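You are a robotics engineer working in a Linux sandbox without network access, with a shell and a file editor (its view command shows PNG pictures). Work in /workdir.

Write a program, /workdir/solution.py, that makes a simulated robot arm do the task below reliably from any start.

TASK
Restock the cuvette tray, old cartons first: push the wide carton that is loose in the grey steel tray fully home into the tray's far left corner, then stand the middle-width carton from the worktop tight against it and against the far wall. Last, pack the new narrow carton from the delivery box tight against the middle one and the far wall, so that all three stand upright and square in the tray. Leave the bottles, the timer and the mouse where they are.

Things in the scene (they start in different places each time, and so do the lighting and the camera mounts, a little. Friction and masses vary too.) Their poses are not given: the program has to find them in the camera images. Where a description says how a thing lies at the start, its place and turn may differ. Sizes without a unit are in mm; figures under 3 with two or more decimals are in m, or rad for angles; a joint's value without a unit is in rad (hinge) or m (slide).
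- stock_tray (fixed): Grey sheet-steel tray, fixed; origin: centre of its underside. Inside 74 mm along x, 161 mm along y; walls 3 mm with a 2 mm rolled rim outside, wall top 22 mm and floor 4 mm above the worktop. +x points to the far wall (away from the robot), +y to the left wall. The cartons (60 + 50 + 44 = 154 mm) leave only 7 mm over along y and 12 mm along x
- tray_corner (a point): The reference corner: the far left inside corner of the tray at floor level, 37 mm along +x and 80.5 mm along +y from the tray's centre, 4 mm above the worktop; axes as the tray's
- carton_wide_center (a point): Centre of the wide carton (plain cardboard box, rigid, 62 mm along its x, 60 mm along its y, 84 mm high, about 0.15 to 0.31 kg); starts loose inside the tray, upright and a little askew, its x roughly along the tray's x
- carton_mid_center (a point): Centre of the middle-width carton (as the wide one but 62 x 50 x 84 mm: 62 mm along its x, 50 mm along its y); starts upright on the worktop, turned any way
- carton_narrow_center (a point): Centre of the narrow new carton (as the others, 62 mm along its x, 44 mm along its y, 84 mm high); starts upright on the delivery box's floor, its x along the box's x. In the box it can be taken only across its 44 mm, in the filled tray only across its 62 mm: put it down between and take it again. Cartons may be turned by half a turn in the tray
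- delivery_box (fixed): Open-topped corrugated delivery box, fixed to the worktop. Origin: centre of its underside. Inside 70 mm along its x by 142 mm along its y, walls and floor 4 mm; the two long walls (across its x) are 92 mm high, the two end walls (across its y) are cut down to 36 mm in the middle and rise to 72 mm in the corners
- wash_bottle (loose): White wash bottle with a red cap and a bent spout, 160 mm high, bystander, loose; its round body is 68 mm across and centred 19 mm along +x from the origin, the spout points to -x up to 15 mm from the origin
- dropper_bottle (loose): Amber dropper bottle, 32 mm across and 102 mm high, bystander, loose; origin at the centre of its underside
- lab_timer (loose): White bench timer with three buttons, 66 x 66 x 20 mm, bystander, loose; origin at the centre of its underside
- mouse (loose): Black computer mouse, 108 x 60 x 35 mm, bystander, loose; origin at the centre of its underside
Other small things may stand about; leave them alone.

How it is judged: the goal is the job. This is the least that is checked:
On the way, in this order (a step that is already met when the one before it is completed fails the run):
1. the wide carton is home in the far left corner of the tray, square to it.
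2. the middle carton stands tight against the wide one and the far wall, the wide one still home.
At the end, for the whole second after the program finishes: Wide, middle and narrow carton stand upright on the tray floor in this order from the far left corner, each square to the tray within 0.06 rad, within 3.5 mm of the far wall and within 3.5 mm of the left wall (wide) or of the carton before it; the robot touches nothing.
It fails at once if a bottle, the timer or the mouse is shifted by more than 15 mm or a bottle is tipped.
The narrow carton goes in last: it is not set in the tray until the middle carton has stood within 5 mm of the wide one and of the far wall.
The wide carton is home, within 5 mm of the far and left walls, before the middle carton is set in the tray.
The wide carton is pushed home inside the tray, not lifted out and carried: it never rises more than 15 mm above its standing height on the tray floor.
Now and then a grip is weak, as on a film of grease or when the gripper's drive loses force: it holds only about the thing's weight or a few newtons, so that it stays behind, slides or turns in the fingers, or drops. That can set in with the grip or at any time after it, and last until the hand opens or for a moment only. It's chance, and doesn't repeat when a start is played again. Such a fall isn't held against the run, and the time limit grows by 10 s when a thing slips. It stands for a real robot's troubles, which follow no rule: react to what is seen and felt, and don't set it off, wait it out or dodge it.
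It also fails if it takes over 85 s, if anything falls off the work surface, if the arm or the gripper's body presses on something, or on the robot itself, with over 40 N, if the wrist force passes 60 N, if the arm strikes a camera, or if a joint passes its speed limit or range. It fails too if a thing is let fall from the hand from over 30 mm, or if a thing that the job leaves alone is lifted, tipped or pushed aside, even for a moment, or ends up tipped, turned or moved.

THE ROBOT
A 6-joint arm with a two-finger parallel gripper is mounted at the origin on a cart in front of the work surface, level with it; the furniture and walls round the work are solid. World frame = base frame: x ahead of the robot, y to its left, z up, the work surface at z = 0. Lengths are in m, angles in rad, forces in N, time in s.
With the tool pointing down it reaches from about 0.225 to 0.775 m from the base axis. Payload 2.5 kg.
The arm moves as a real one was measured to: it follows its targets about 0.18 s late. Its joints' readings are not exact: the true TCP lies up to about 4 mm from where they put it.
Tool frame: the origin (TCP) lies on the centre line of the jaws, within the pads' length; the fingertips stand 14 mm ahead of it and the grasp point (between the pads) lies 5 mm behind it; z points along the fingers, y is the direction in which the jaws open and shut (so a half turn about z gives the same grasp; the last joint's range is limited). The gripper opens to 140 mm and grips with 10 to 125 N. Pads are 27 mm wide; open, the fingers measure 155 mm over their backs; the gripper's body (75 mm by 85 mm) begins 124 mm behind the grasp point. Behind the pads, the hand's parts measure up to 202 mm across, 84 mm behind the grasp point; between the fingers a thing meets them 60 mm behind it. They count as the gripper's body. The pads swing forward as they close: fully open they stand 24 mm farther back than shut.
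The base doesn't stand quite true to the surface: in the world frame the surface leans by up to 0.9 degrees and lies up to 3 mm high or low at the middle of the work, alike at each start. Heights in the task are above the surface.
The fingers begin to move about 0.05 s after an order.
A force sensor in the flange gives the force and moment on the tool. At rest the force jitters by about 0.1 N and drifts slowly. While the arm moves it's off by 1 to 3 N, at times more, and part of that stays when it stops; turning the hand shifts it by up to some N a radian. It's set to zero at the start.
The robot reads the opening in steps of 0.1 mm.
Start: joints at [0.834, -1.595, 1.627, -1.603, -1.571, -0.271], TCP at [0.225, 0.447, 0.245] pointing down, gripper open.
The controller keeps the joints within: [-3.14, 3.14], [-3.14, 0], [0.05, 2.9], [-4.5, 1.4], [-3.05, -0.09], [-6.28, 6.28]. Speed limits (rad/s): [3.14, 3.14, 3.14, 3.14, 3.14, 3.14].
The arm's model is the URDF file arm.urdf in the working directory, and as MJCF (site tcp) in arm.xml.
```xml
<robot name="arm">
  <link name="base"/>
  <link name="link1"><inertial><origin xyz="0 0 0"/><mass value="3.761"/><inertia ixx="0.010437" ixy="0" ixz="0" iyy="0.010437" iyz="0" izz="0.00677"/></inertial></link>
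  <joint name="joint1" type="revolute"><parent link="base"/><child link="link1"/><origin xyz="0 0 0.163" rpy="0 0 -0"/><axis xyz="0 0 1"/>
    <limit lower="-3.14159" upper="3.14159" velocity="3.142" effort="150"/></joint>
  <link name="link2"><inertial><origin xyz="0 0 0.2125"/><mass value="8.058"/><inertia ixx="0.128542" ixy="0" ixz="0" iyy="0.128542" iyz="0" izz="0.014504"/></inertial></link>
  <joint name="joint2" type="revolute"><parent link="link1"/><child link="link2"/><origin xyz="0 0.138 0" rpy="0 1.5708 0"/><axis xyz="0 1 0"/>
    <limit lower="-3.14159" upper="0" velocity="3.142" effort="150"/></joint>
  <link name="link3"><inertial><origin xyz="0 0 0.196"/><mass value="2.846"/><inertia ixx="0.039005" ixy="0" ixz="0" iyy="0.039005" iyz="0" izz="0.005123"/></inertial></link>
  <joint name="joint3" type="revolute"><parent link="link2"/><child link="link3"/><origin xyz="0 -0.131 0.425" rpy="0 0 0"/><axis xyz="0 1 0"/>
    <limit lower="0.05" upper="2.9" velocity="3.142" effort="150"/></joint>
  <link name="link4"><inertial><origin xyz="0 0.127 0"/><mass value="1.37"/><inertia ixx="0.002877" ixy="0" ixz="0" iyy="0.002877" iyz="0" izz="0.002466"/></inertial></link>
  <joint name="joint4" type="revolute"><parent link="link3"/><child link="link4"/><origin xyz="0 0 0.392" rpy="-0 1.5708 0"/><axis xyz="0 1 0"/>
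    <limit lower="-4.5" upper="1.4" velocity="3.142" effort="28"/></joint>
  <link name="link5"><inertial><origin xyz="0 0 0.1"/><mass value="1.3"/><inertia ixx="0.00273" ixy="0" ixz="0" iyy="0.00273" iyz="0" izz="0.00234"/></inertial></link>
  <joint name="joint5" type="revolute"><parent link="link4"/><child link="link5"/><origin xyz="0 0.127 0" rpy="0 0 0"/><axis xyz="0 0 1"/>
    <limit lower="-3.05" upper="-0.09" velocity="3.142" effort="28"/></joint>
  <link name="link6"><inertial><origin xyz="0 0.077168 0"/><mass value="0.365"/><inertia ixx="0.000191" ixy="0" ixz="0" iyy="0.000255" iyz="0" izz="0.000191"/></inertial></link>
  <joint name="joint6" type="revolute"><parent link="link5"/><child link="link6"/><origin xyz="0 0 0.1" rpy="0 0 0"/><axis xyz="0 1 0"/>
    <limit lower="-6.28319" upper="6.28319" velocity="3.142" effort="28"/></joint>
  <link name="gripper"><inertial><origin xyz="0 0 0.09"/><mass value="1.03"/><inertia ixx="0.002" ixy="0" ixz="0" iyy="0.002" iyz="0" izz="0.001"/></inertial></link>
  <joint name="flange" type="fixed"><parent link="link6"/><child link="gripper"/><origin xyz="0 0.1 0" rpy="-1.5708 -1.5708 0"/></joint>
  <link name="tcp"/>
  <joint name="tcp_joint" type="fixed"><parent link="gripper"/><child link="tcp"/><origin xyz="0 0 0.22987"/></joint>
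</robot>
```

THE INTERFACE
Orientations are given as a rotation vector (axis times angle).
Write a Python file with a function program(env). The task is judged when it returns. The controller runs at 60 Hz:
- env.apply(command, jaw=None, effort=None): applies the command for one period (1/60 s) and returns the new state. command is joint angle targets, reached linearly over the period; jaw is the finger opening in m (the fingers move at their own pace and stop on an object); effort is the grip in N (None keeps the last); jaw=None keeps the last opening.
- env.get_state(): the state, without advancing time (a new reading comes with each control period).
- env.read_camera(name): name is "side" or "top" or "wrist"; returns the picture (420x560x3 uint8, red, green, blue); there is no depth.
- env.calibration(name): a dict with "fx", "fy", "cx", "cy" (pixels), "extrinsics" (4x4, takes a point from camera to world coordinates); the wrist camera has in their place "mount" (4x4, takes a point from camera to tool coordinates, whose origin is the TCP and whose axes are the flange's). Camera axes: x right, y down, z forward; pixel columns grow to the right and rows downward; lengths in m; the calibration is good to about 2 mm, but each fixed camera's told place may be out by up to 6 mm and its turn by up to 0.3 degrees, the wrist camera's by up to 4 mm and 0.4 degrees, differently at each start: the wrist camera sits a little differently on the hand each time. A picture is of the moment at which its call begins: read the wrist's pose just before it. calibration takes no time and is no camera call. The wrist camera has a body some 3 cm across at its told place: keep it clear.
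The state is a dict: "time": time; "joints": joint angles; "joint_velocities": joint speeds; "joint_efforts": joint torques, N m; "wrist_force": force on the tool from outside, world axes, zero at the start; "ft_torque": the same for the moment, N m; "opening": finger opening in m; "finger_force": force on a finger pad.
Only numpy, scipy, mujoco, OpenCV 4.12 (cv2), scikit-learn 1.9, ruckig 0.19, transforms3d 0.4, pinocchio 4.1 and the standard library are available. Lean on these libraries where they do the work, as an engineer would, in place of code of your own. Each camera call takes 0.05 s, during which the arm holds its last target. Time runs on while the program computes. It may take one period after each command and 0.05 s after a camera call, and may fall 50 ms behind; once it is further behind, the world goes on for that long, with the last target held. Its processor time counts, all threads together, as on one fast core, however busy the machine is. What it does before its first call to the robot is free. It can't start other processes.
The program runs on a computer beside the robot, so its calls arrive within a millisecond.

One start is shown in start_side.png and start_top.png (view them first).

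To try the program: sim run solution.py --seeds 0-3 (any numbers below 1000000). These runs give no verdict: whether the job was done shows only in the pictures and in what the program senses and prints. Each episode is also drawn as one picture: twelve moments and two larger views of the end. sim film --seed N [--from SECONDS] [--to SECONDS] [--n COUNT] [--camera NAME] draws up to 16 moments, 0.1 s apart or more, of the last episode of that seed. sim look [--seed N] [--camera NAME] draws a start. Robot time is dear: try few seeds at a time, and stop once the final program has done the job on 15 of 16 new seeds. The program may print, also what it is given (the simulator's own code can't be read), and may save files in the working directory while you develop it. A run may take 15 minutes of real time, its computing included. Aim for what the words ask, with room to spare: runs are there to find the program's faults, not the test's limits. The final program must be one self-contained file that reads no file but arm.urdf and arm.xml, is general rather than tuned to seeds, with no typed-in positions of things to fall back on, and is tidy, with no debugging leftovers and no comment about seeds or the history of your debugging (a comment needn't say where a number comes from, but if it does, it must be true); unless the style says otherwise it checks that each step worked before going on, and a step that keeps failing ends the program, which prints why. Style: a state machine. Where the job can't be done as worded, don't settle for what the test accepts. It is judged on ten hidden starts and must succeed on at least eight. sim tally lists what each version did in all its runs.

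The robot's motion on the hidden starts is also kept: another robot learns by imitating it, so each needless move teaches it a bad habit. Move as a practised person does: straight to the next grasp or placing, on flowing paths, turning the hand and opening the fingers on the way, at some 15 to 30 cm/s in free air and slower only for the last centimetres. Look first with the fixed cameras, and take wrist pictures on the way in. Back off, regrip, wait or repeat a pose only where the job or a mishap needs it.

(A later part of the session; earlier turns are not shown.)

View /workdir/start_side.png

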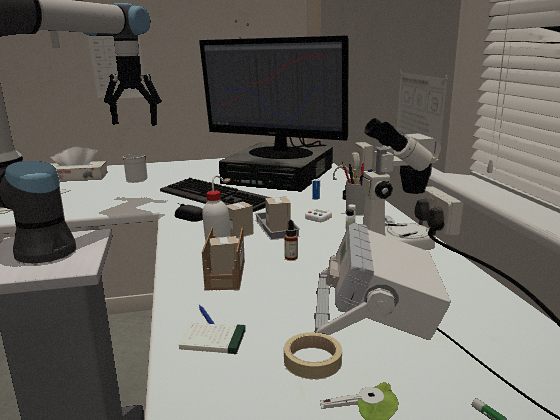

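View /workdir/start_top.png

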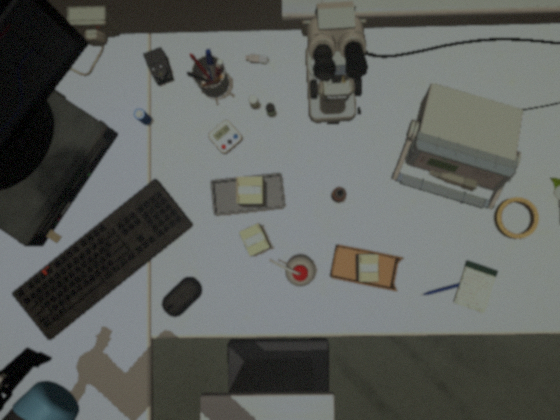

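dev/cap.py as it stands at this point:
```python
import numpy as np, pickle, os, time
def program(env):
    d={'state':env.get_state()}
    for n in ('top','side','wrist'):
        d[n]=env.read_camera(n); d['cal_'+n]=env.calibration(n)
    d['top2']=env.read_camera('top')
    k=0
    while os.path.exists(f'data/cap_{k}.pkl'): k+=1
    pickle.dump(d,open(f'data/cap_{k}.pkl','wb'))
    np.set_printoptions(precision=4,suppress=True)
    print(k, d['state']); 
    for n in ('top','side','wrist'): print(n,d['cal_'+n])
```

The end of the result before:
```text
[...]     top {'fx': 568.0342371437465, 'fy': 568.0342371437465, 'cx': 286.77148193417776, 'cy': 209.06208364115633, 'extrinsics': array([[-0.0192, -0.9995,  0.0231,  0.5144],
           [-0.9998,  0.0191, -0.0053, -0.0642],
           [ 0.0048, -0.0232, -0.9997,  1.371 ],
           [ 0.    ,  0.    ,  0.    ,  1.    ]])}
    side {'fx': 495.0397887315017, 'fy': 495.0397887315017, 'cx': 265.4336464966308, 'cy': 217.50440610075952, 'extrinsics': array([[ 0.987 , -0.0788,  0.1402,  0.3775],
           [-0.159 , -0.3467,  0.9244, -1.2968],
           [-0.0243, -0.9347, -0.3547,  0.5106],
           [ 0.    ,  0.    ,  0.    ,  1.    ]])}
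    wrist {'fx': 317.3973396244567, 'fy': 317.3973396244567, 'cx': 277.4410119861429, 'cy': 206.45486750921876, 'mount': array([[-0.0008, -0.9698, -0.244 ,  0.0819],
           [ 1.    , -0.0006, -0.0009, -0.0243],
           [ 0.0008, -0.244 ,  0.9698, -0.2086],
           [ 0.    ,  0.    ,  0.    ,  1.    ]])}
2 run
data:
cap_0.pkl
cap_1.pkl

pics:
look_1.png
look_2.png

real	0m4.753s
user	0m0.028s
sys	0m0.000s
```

```bash
cd /workdir; rm data/*; cat > dev/cap.py <<'E'
import numpy as np, pickle, os, time, hashlib
def program(env):
    d={'state':env.get_state()}
    for n in ('top','side','wrist'):
        d[n]=env.read_camera(n); d['cal_'+n]=env.calibration(n)
    d['top2']=env.read_camera('top')
    k=hashlib.md5(d['cal_top']['extrinsics'].tobytes()).hexdigest()[:6]
    pickle.dump(d,open(f'data/cap_{k}.pkl','wb'))
    print('KEY',k)
E
sim run dev/cap.py --seeds 0-23 > out.txt; cat > dev/ren.py <<'E'
import re,os
s=None
for l in open('out.txt'):
    m=re.match(r'seed (\d+)',l)
    if m: s=m.group(1)
    m=re.search(r'KEY (\w+)',l)
    if m: os.rename(f'data/cap_{m.group(1)}.pkl',f'data/start_{s}.pkl')
E
python dev/ren.py; ls data
cat > dev/mont.py <<'E'
import pickle,cv2,numpy as np,sys
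for g in range(2):
    ims=[]
    for s in range(g*12,g*12+12):
        d=pickle.load(open(f'data/start_{s}.pkl','rb'))
        im=cv2.resize(d['top'][90:340,140:440],None,fx=1.6,fy=1.6,interpolation=cv2.INTER_CUBIC)[:,:,::-1].copy()
        cv2.putText(im,str(s),(5,20),0,0.7,(0,0,255),2); ims.append(im)
    cv2.imwrite(f'pics/m{g}.png',np.vstack([np.hstack(ims[i*4:i*4+4]) for i in range(3)]))
E
python dev/mont.py
```

View /workdir/pics/m0.png

View /workdir/pics/m1.png

```text
start_0.pkl
start_1.pkl
start_10.pkl
start_11.pkl
start_12.pkl
start_13.pkl
start_14.pkl
start_15.pkl
start_16.pkl
start_17.pkl
start_18.pkl
start_19.pkl
start_2.pkl
start_20.pkl
start_21.pkl
start_22.pkl
start_23.pkl
start_3.pkl
start_4.pkl
start_5.pkl
start_6.pkl
start_7.pkl
start_8.pkl
start_9.pkl
```

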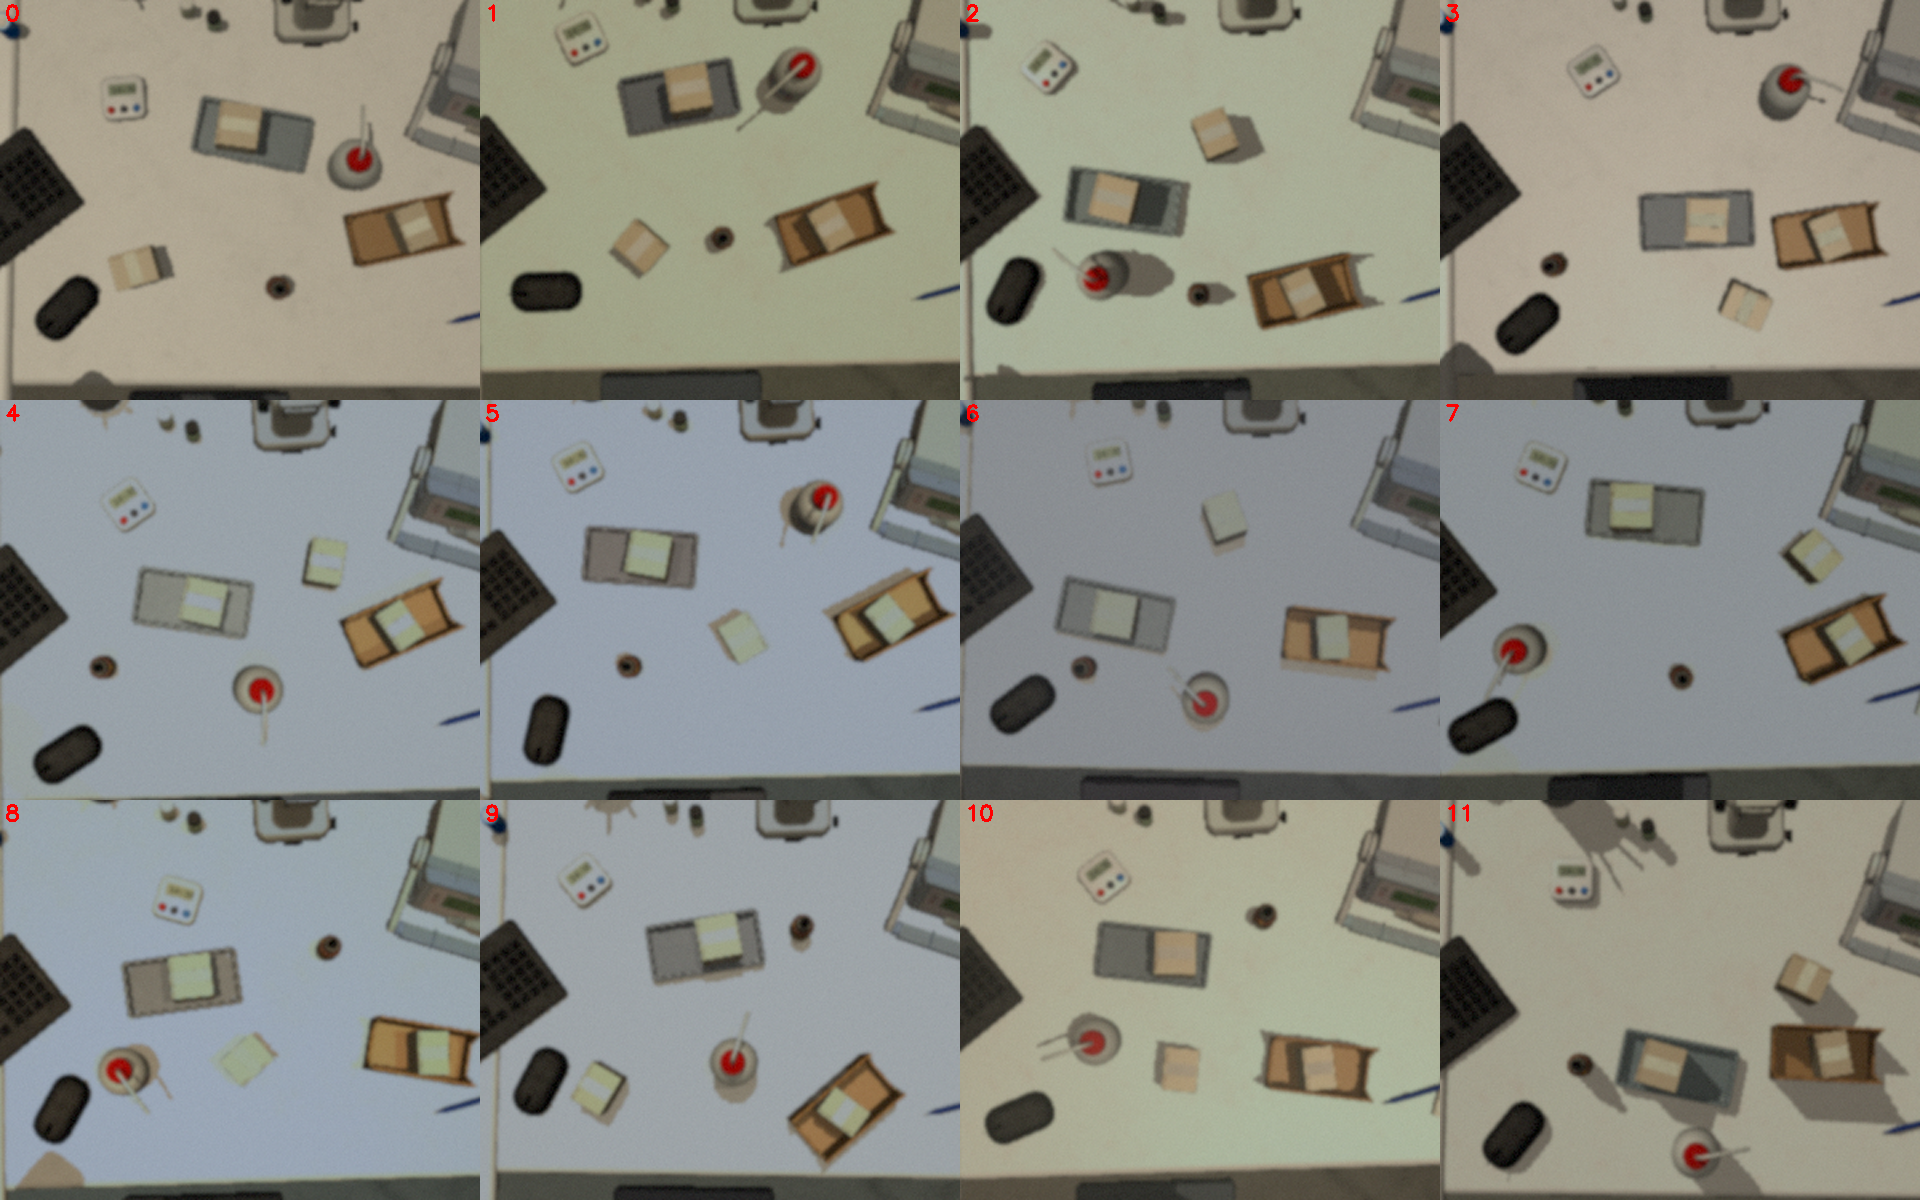

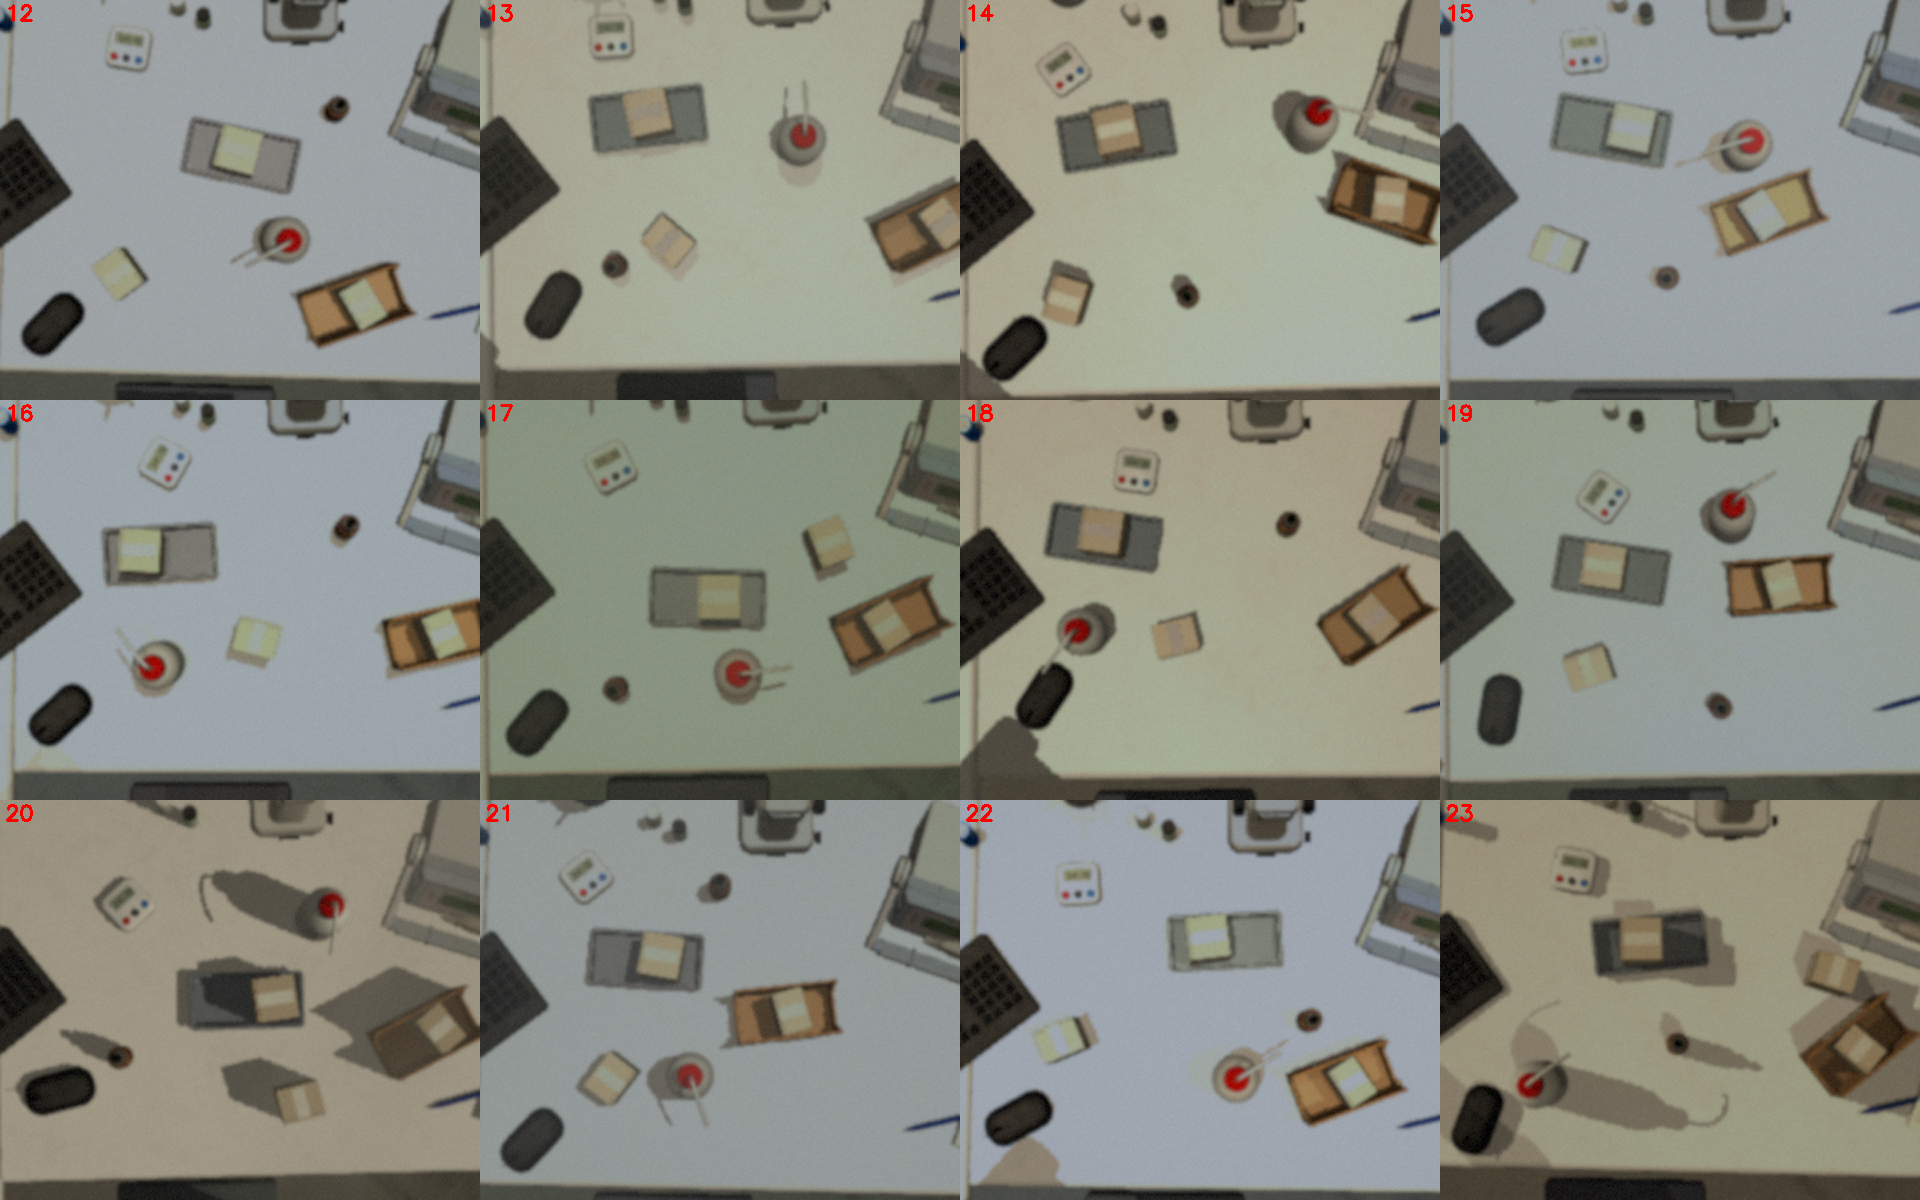

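```bash
cd /workdir; cat > dev/mont2.py <<'E'
import pickle,cv2,numpy as np,sys
for g in range(1):
    ims=[]
    for s in [0,2,6,8,10,11,14,15,17,20,22,23]:
        d=pickle.load(open(f'data/start_{s}.pkl','rb'))
        im=cv2.resize(d['side'][150:310,165:385],None,fx=2.2,fy=2.2,interpolation=cv2.INTER_CUBIC)[:,:,::-1].copy()
        cv2.putText(im,str(s),(5,20),0,0.7,(0,0,255),2); ims.append(im)
    cv2.imwrite(f'pics/m{g}.png',np.vstack([np.hstack(ims[i*4:i*4+4]) for i in range(3)]))
E
python dev/mont2.py
```

View /workdir/pics/m0.png

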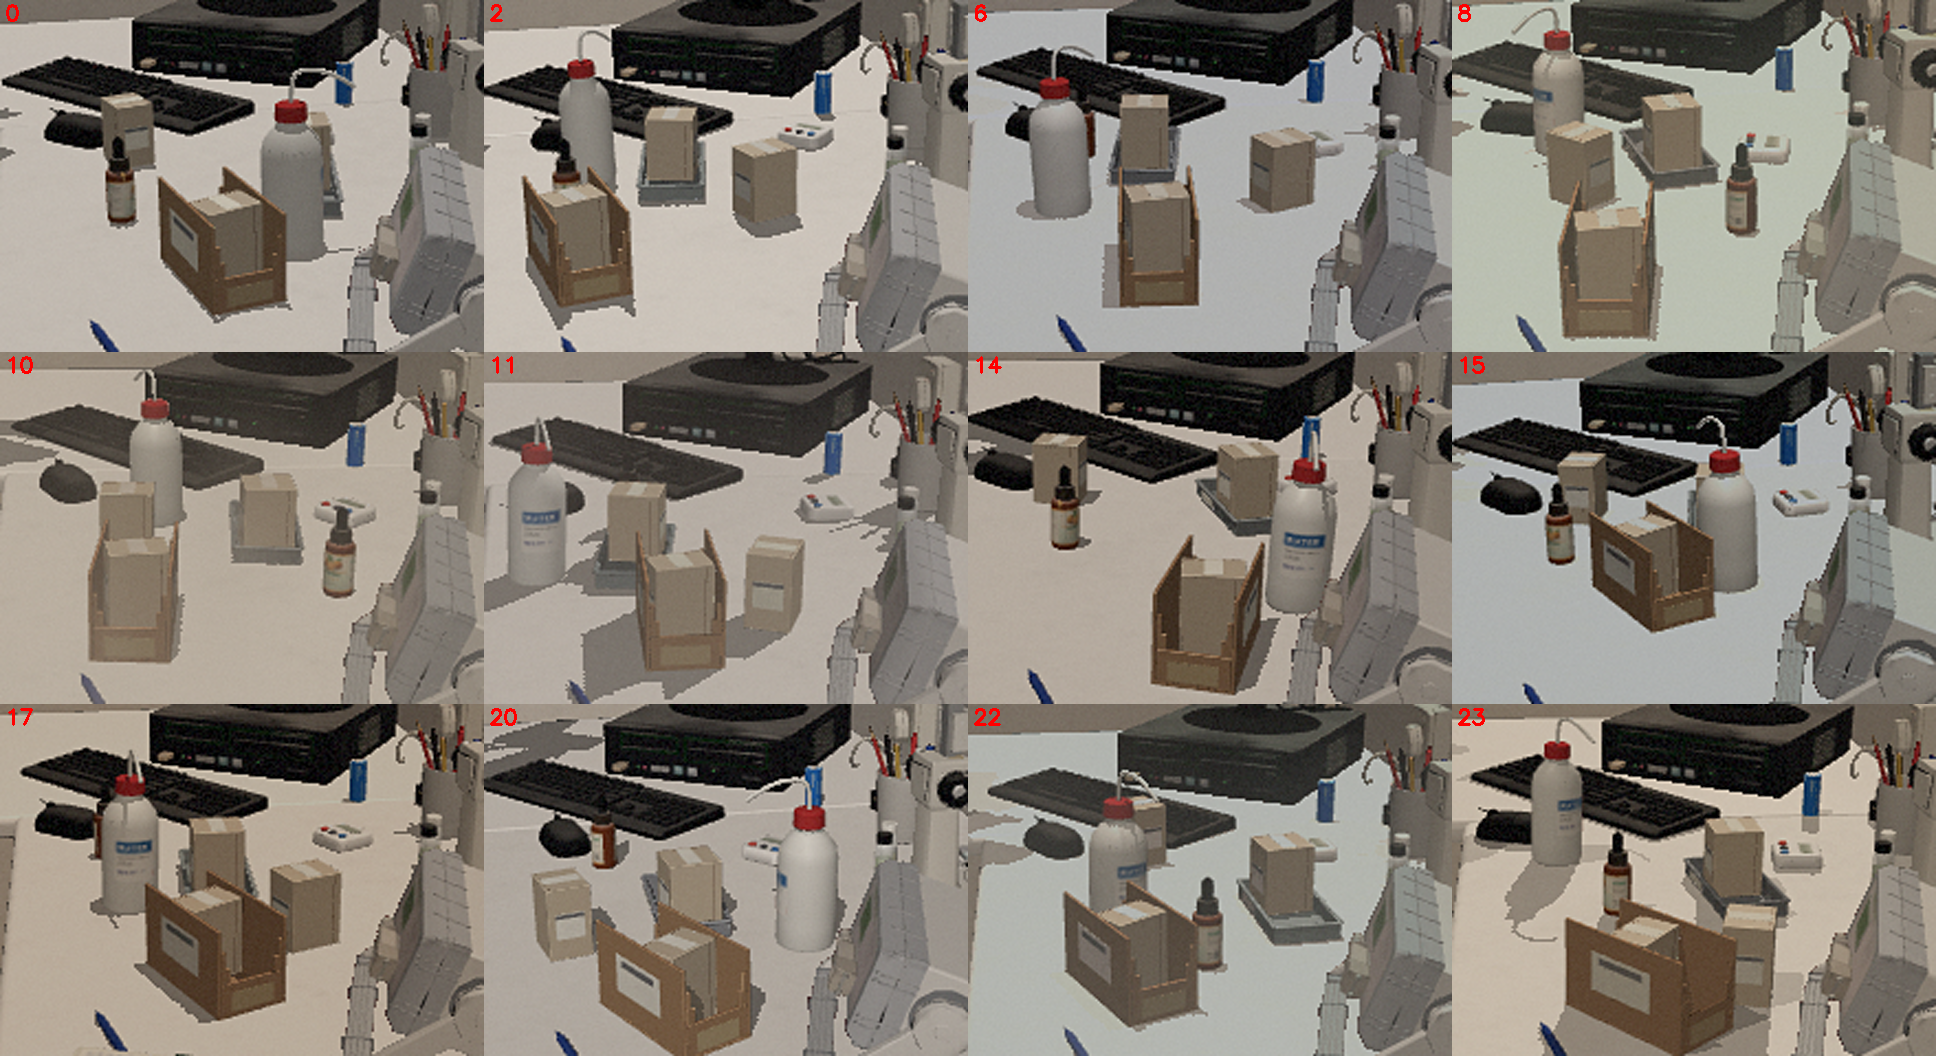

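```bash
cd /workdir; cat > dev/feat.py <<'E'
import pickle,cv2,numpy as np,sys
def rect(d,h,res=0.002,X=(0.22,0.82),Y=(-0.45,0.35)):
    c=d['cal_top'];T=np.linalg.inv(c['extrinsics'])
    xs=np.arange(X[1],X[0],-res);ys=np.arange(Y[1],Y[0],-res)
    P=np.stack([*np.meshgrid(xs,ys,indexing='ij')],-1);P=np.dstack([P,np.full(P.shape[:2],h)])
    q=P@T[:3,:3].T+T[:3,3]
    return cv2.remap(d['top'],(c['fx']*q[...,0]/q[...,2]+c['cx']).astype('f'),(c['fy']*q[...,1]/q[...,2]+c['cy']).astype('f'),cv2.INTER_LINEAR)
rows=[]
for s in [6,8,10,15,20,23]:
    d=pickle.load(open(f'data/start_{s}.pkl','rb'))
    im=rect(d,0.0).astype('f')
    med=np.median(im[60:250,80:320].reshape(-1,3),0); print(s,med)
    L=np.log(cv2.GaussianBlur(im,(0,0),1)+4)-np.log(med+4)
    a=np.clip(im/med*170,0,255)[:,:,::-1]
    g=lambda v:np.dstack([np.clip(v,0,255)]*3)
    rows.append(np.hstack([a,g(L.mean(2)*200+190),g((L[...,:2].mean(2)-L[...,2])*400+50),g((L[...,0]-L[...,1])*400+100)]))
cv2.imwrite('pics/m0.png',np.vstack(rows))
ims=[]
for s in range(12):
    d=pickle.load(open(f'data/start_{s}.pkl','rb')); ims.append(d['wrist'][200:360,:,::-1]); print(d['cal_wrist']['mount'][:3,3],d['cal_wrist']['mount'][:3,2])
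cv2.imwrite('pics/m1.png',np.vstack([np.hstack(ims[i*3:i*3+3]) for i in range(4)]))
E
python dev/feat.py
```

View /workdir/pics/m0.png

View /workdir/pics/m1.png

```text
6 [137. 141. 145.]
8 [153. 166. 179.]
10 [172. 173. 150.]
15 [156. 163. 167.]
20 [157. 148. 130.]
23 [154. 150. 126.]
[ 0.08185624 -0.0242452  -0.20863982] [-2.43969821e-01 -9.37773726e-04  9.69782371e-01]
[ 0.08185675 -0.02425012 -0.20863888] [-2.43969821e-01 -9.37773726e-04  9.69782371e-01]
[ 0.08185548 -0.02425477 -0.2086383 ] [-2.43969821e-01 -9.37773726e-04  9.69782371e-01]
[ 0.0818573  -0.02424786 -0.20863918] [-2.43969821e-01 -9.37773726e-04  9.69782371e-01]
[ 0.08185672 -0.02425076 -0.20863877] [-2.43969821e-01 -9.37773726e-04  9.69782371e-01]
[ 0.08185543 -0.02425154 -0.20863885] [-2.43969821e-01 -9.37773726e-04  9.69782371e-01]
[ 0.08185729 -0.02424931 -0.20863893] [-2.43969821e-01 -9.37773726e-04  9.69782371e-01]
[ 0.08185919 -0.02425412 -0.2086378 ] [-2.43969821e-01 -9.37773726e-04  9.69782371e-01]
[ 0.08185715 -0.02425513 -0.20863796] [-2.43969821e-01 -9.37773726e-04  9.69782371e-01]
[ 0.08184991 -0.02425314 -0.2086395 ] [-2.43969821e-01 -9.37773726e-04  9.69782371e-01]
[ 0.08185476 -0.02424785 -0.2086396 ] [-2.43969821e-01 -9.37773726e-04  9.69782371e-01]
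[ 0.08185657 -0.0242585  -0.2086375 ] [-2.43969821e-01 -9.37773726e-04  9.69782371e-01]
[ WARN:0@0.208] global loadsave.cpp:1063 imwrite_ Unsupported depth image for selected encoder is fallbacked to CV_8U.
```

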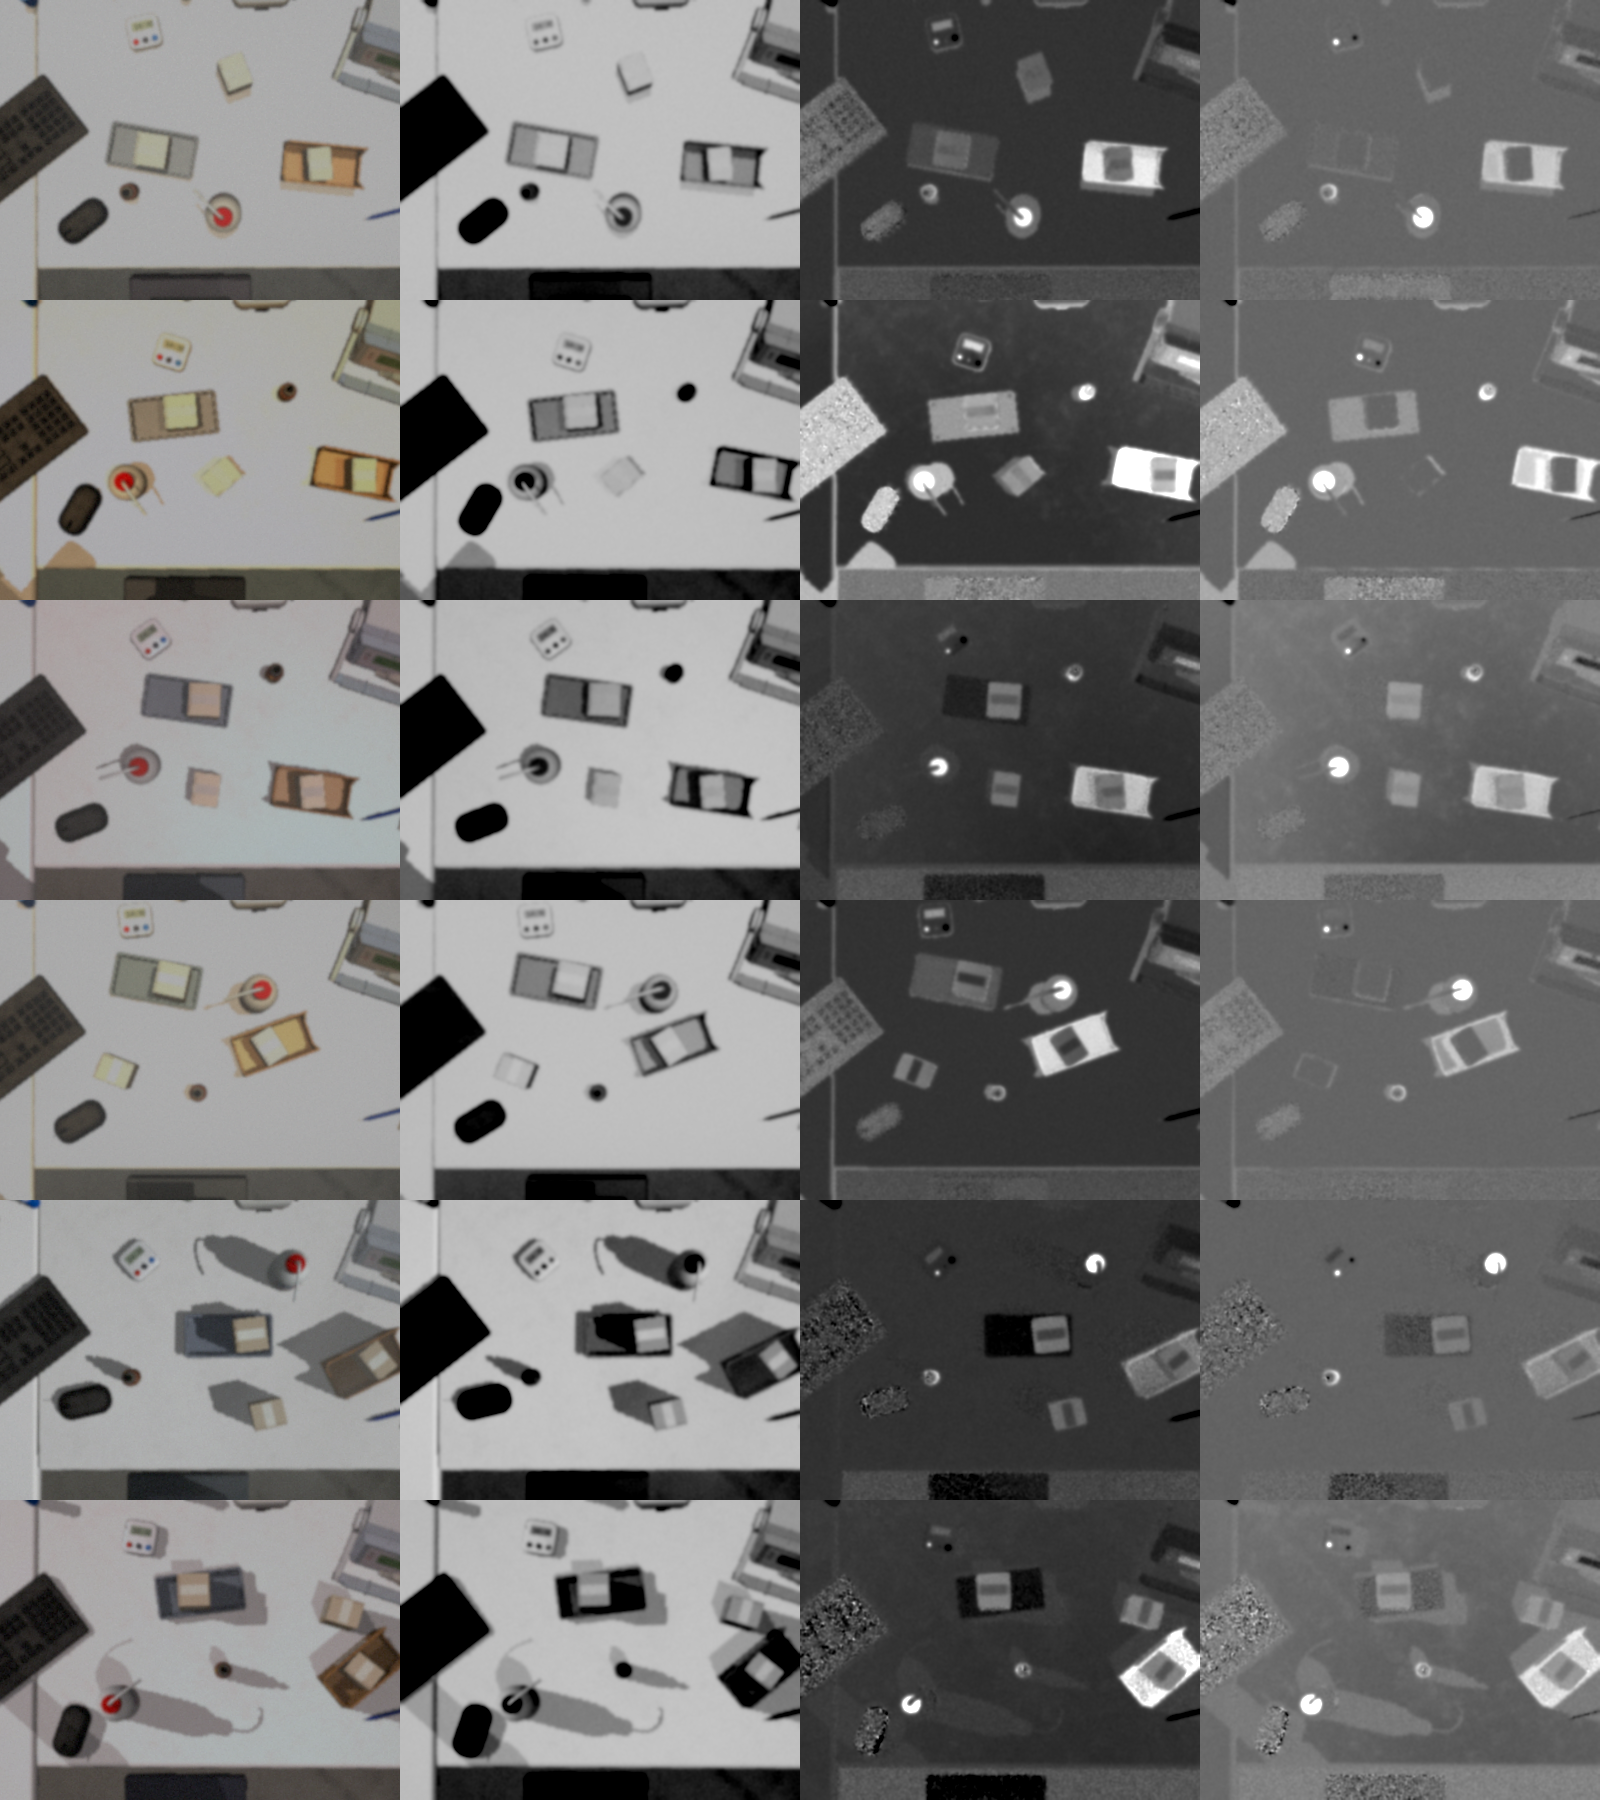

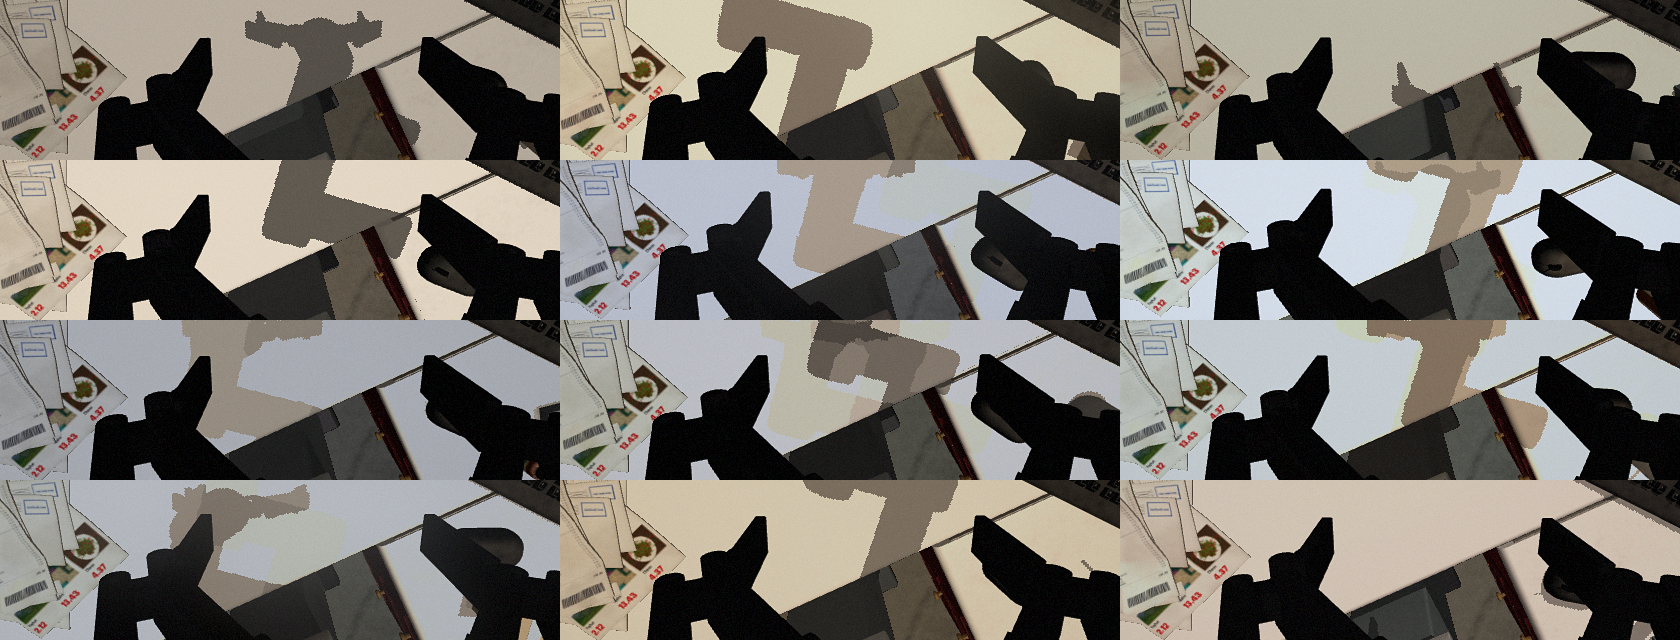

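```bash
cd /workdir; cat > dev/kin.py <<'E'
import numpy as np, mujoco, pickle, hashlib
from scipy.spatial.transform import Rotation as Rot
M=mujoco.MjModel.from_xml_path('arm.xml'); D=mujoco.MjData(M)
def fk(q):
    D.qpos[:]=q; mujoco.mj_kinematics(M,D); T=np.eye(4); T[:3,:3]=D.site_xmat[0].reshape(3,3); T[:3,3]=D.site_xpos[0]; return T
def Rof(yaw): return Rot.from_euler('z',yaw).as_matrix()@np.diag([1,-1,-1.])
def ik(p,R,q):
    q=q.copy(); J=np.zeros((6,6))
    for i in range(4):
        T=fk(q); mujoco.mj_comPos(M,D); mujoco.mj_jacSite(M,D,J[:3],J[3:],0)
        q+=np.linalg.solve(J,np.r_[p-T[:3,3],Rot.from_matrix(R@T[:3,:3].T).as_rotvec()])
    return q
class A:
    def __init__(s,env):
        s.env=env; s.st=env.get_state(); s.q=s.st['joints'].copy(); T=fk(s.q); s.p=np.r_[T[:3,3],np.arctan2(T[1,0],T[0,0])]; s.log=[]; s.pics=[]
        s.key=hashlib.md5(env.calibration('top')['extrinsics'].tobytes()).hexdigest()[:6]
    def step(s,p,**k):
        s.p=np.array(p,float); s.q=ik(s.p[:3],Rof(p[3]),s.q); s.st=s.env.apply(s.q,**k); s.log.append((s.p.copy(),fk(s.st['joints']),s.st))
    def go(s,p,T,**k):
        p0=s.p.copy(); n=int(T*60)
        for i in range(1,n+1):
            u=i/n; s.step(p0+(np.array(p)-p0)*(10*u**3-15*u**4+6*u**5),**k)
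    def wait(s,T,**k): s.go(s.p,T,**k)
    def pic(s,n):
        st=s.env.get_state(); s.pics.append((n,s.env.read_camera(n),s.env.calibration(n),fk(st['joints']),st))
    def save(s):
        pickle.dump((s.log,s.pics),open(f'data/cap_{s.key}.pkl','wb')); print('KEY',s.key)
E
cat dev/kin.py > dev/e1.py; cat >> dev/e1.py <<'E'
def program(env):
    a=A(env); print(a.p)
    a.pic('top'); a.pic('wrist')
    a.go([0.48,0.05,0.27,a.p[3]-0.0],2); a.wait(.4); a.pic('wrist')
    a.go([0.48,0.05,0.27,0],2,jaw=0.08); a.wait(.4); a.pic('wrist')
    a.go([0.42,-0.2,0.27,0],1.5,jaw=0.04); a.wait(.4); a.pic('wrist')
    a.save()
E
cat > dev/ren.py <<'E'
import re,os,sys
s=None
for l in open('out.txt'):
    m=re.match(r'seed (\d+)',l)
    if m: s=m.group(1)
    m=re.search(r'KEY (\w+)',l)
    if m: os.rename(f'data/cap_{m.group(1)}.pkl',f'data/{sys.argv[1]}_{s}.pkl')
E
for s in 6 8 20; do sim run dev/e1.py --seeds $s >out.txt; cat out.txt; python dev/ren.py e1; done
python - <<'E'
import pickle,cv2,numpy as np
rows=[]
for s in (6,8,20):
    log,pics=pickle.load(open(f'data/e1_{s}.pkl','rb'))
    rows.append(np.hstack([p[1][:,:,::-1] for p in pics[2:]]))
cv2.imwrite('pics/m0.png',np.vstack(rows))
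np.set_printoptions(precision=4,suppress=True,linewidth=200)
for p,T,st in log[::10]: print(round(st['time'],2),p,T[:3,3]-p[:3],st['wrist_force'].round(2),st['opening'])
E
```

View /workdir/pics/m0.png

```text
seed 6: ran (8.25 s)
  peaks (forces smoothed over 0.04 s; joint_speed as a share of its limit): {'wrist_N': 0.91, 'joint_speed': 0.32}
  printed:
    [0.22456699 0.44674065 0.24519272 1.10499967]
    KEY d4c2ca
seed 6 drawn, picture: /workdir/pics/film_27_6.png
1 run
seed 8: ran (8.25 s)
  peaks (forces smoothed over 0.04 s; joint_speed as a share of its limit): {'wrist_N': 0.91, 'joint_speed': 0.32}
  printed:
    [0.22456682 0.44674636 0.24519863 1.10499967]
    KEY d567e9
seed 8 drawn, picture: /workdir/pics/film_28_8.png
1 run
seed 20: ran (8.25 s)
  peaks (forces smoothed over 0.04 s; joint_speed as a share of its limit): {'wrist_N': 0.91, 'joint_speed': 0.32}
  printed:
    [0.22456699 0.44674065 0.24519272 1.10501167]
    KEY 334f2c
seed 20 drawn, picture: /workdir/pics/film_29_20.png
1 run
0.12 [0.2246 0.4467 0.2452 1.105 ] [-0.  0. -0.] [ 0.01 -0.07  0.01] 0.13994399999999999
0.28 [0.2263 0.4441 0.2454 1.105 ] [-0.0016  0.0024 -0.0002] [0.09 0.07 0.2 ] 0.13994399999999999
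0.45 [0.2349 0.4307 0.2462 1.105 ] [-0.0077  0.012  -0.0008] [-0.84  1.14 -0.19] 0.13994399999999999
0.62 [0.2533 0.4021 0.248  1.105 ] [-0.0168  0.0264 -0.0017] [-1.12  1.   -0.35] 0.13994399999999999
0.78 [0.2814 0.3585 0.2507 1.105 ] [-0.0261  0.0414 -0.0025] [-0.88  0.64 -0.37] 0.13994399999999999
0.95 [0.3169 0.3033 0.2542 1.105 ] [-0.0333  0.0538 -0.0032] [-1.28  1.01  0.36] 0.13994399999999999
1.12 [0.3563 0.2422 0.258  1.105 ] [-0.0373  0.061  -0.0036] [0.16 0.67 0.66] 0.13994399999999999
1.28 [0.3952 0.1817 0.2618 1.105 ] [-0.0373  0.0619 -0.0037] [-0.61  1.23 -0.02] 0.13994399999999999
1.45 [0.4295 0.1284 0.2651 1.105 ] [-0.0336  0.0559 -0.0034] [0.09 0.32 0.21] 0.13994399999999999
1.62 [0.4558 0.0877 0.2676 1.105 ] [-0.0266  0.0442 -0.0026] [-0.11 -1.19  0.59] 0.13994399999999999
1.78 [0.4721 0.0622 0.2692 1.105 ] [-0.0175  0.0289 -0.0017] [0.55 0.52 0.31] 0.13994399999999999
1.95 [0.479  0.0515 0.2699 1.105 ] [-0.0085  0.0138 -0.0009] [ 1.01  0.83 -0.09] 0.13994399999999999
2.12 [0.48  0.05  0.27  1.105] [-0.0022  0.0035 -0.0002] [ 0.14 -0.23  0.54] 0.13994399999999999
2.28 [0.48  0.05  0.27  1.105] [-0.0004  0.0006 -0.0001] [-0.23  0.27  0.29] 0.13994399999999999
2.45 [0.48  0.05  0.27  1.105] [-0.0001  0.0001 -0.    ] [-0.18  0.25  0.48] 0.13994399999999999
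2.67 [0.48  0.05  0.27  1.103] [-0.  0.  0.] [-0.27  0.34 -0.3 ] 0.125979
2.83 [0.48   0.05   0.27   1.0799] [ 0. -0.  0.] [-0.41  0.81  0.31] 0.084378
3.0 [0.48   0.05   0.27   1.0178] [-0. -0. -0.] [0.17 0.22 0.58] 0.079968
3.17 [0.48   0.05   0.27   0.9124] [ 0. -0.  0.] [0.22 0.58 0.34] 0.079968
3.33 [0.48 0.05 0.27 0.77] [-0.  0. -0.] [0.88 0.71 0.58] 0.079968
3.5 [0.48   0.05   0.27   0.6042] [-0.  0. -0.] [ 0.8  -0.22  0.36] 0.079968
3.67 [0.48   0.05   0.27   0.4327] [-0.  0. -0.] [ 2.09 -0.07  0.79] 0.079968
3.83 [0.48   0.05   0.27   0.2743] [0. 0. 0.] [ 1.69 -0.16  1.08] 0.079968
4.0 [0.48   0.05   0.27   0.1454] [ 0. -0.  0.] [ 3.43 -0.17 -0.1 ] 0.079968
4.17 [0.48   0.05   0.27   0.0572] [ 0. -0. -0.] [ 4.17 -0.99  0.06] 0.079968
4.33 [0.48   0.05   0.27   0.0119] [0. 0. 0.] [ 3.9  -0.52  0.25] 0.079968
4.5 [0.48   0.05   0.27   0.0002] [-0.  0. -0.] [ 3.96 -0.85  0.4 ] 0.079968
4.67 [0.48 0.05 0.27 0.  ] [-0. -0. -0.] [ 4.13 -1.26  0.09] 0.079968
4.83 [0.48 0.05 0.27 0.  ] [-0.  0.  0.] [ 4.48 -1.12  0.25] 0.079968
5.05 [0.48   0.0499 0.27   0.    ] [0.     0.0001 0.    ] [ 4.12 -1.29  0.3 ] 0.079968
5.22 [0.4786 0.044  0.27   0.    ] [ 0.0013  0.0053 -0.    ] [ 4.08 -1.25  0.61] 0.041748
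5.38 [0.4734 0.0226 0.27   0.    ] [ 0.0046  0.0192 -0.    ] [ 4.24 -0.2   0.31] 0.039984
5.55 [ 0.4643 -0.0154  0.27    0.    ] [0.0087 0.0354 0.    ] [ 4.07 -0.67  0.67] 0.039984
5.72 [ 0.4525 -0.0646  0.27    0.    ] [0.0119 0.0472 0.    ] [3.4  0.15 0.44] 0.039984
5.88 [ 0.4402 -0.1158  0.27    0.    ] [0.0131 0.0506 0.0001] [ 4.25 -0.48  0.19] 0.039984
6.05 [ 0.4298 -0.1592  0.27    0.    ] [0.0117 0.0445 0.    ] [ 3.88 -1.35  0.03] 0.039984
6.22 [ 0.423  -0.1876  0.27    0.    ] [0.0081 0.0308 0.    ] [ 4.64 -1.87  1.52] 0.039984
6.38 [ 0.4203 -0.199   0.27    0.    ] [0.0038 0.0144 0.    ] [ 3.78 -1.38  0.25] 0.039984
6.55 [ 0.42 -0.2   0.27  0.  ] [ 0.0009  0.0033 -0.    ] [ 4.29 -1.96  0.35] 0.039984
6.72 [ 0.42 -0.2   0.27  0.  ] [ 0.0001  0.0005 -0.    ] [ 4.26 -1.17  0.17] 0.039984
6.88 [ 0.42 -0.2   0.27  0.  ] [ 0.      0.0001 -0.    ] [ 4.43 -0.88 -0.1 ] 0.039984
```

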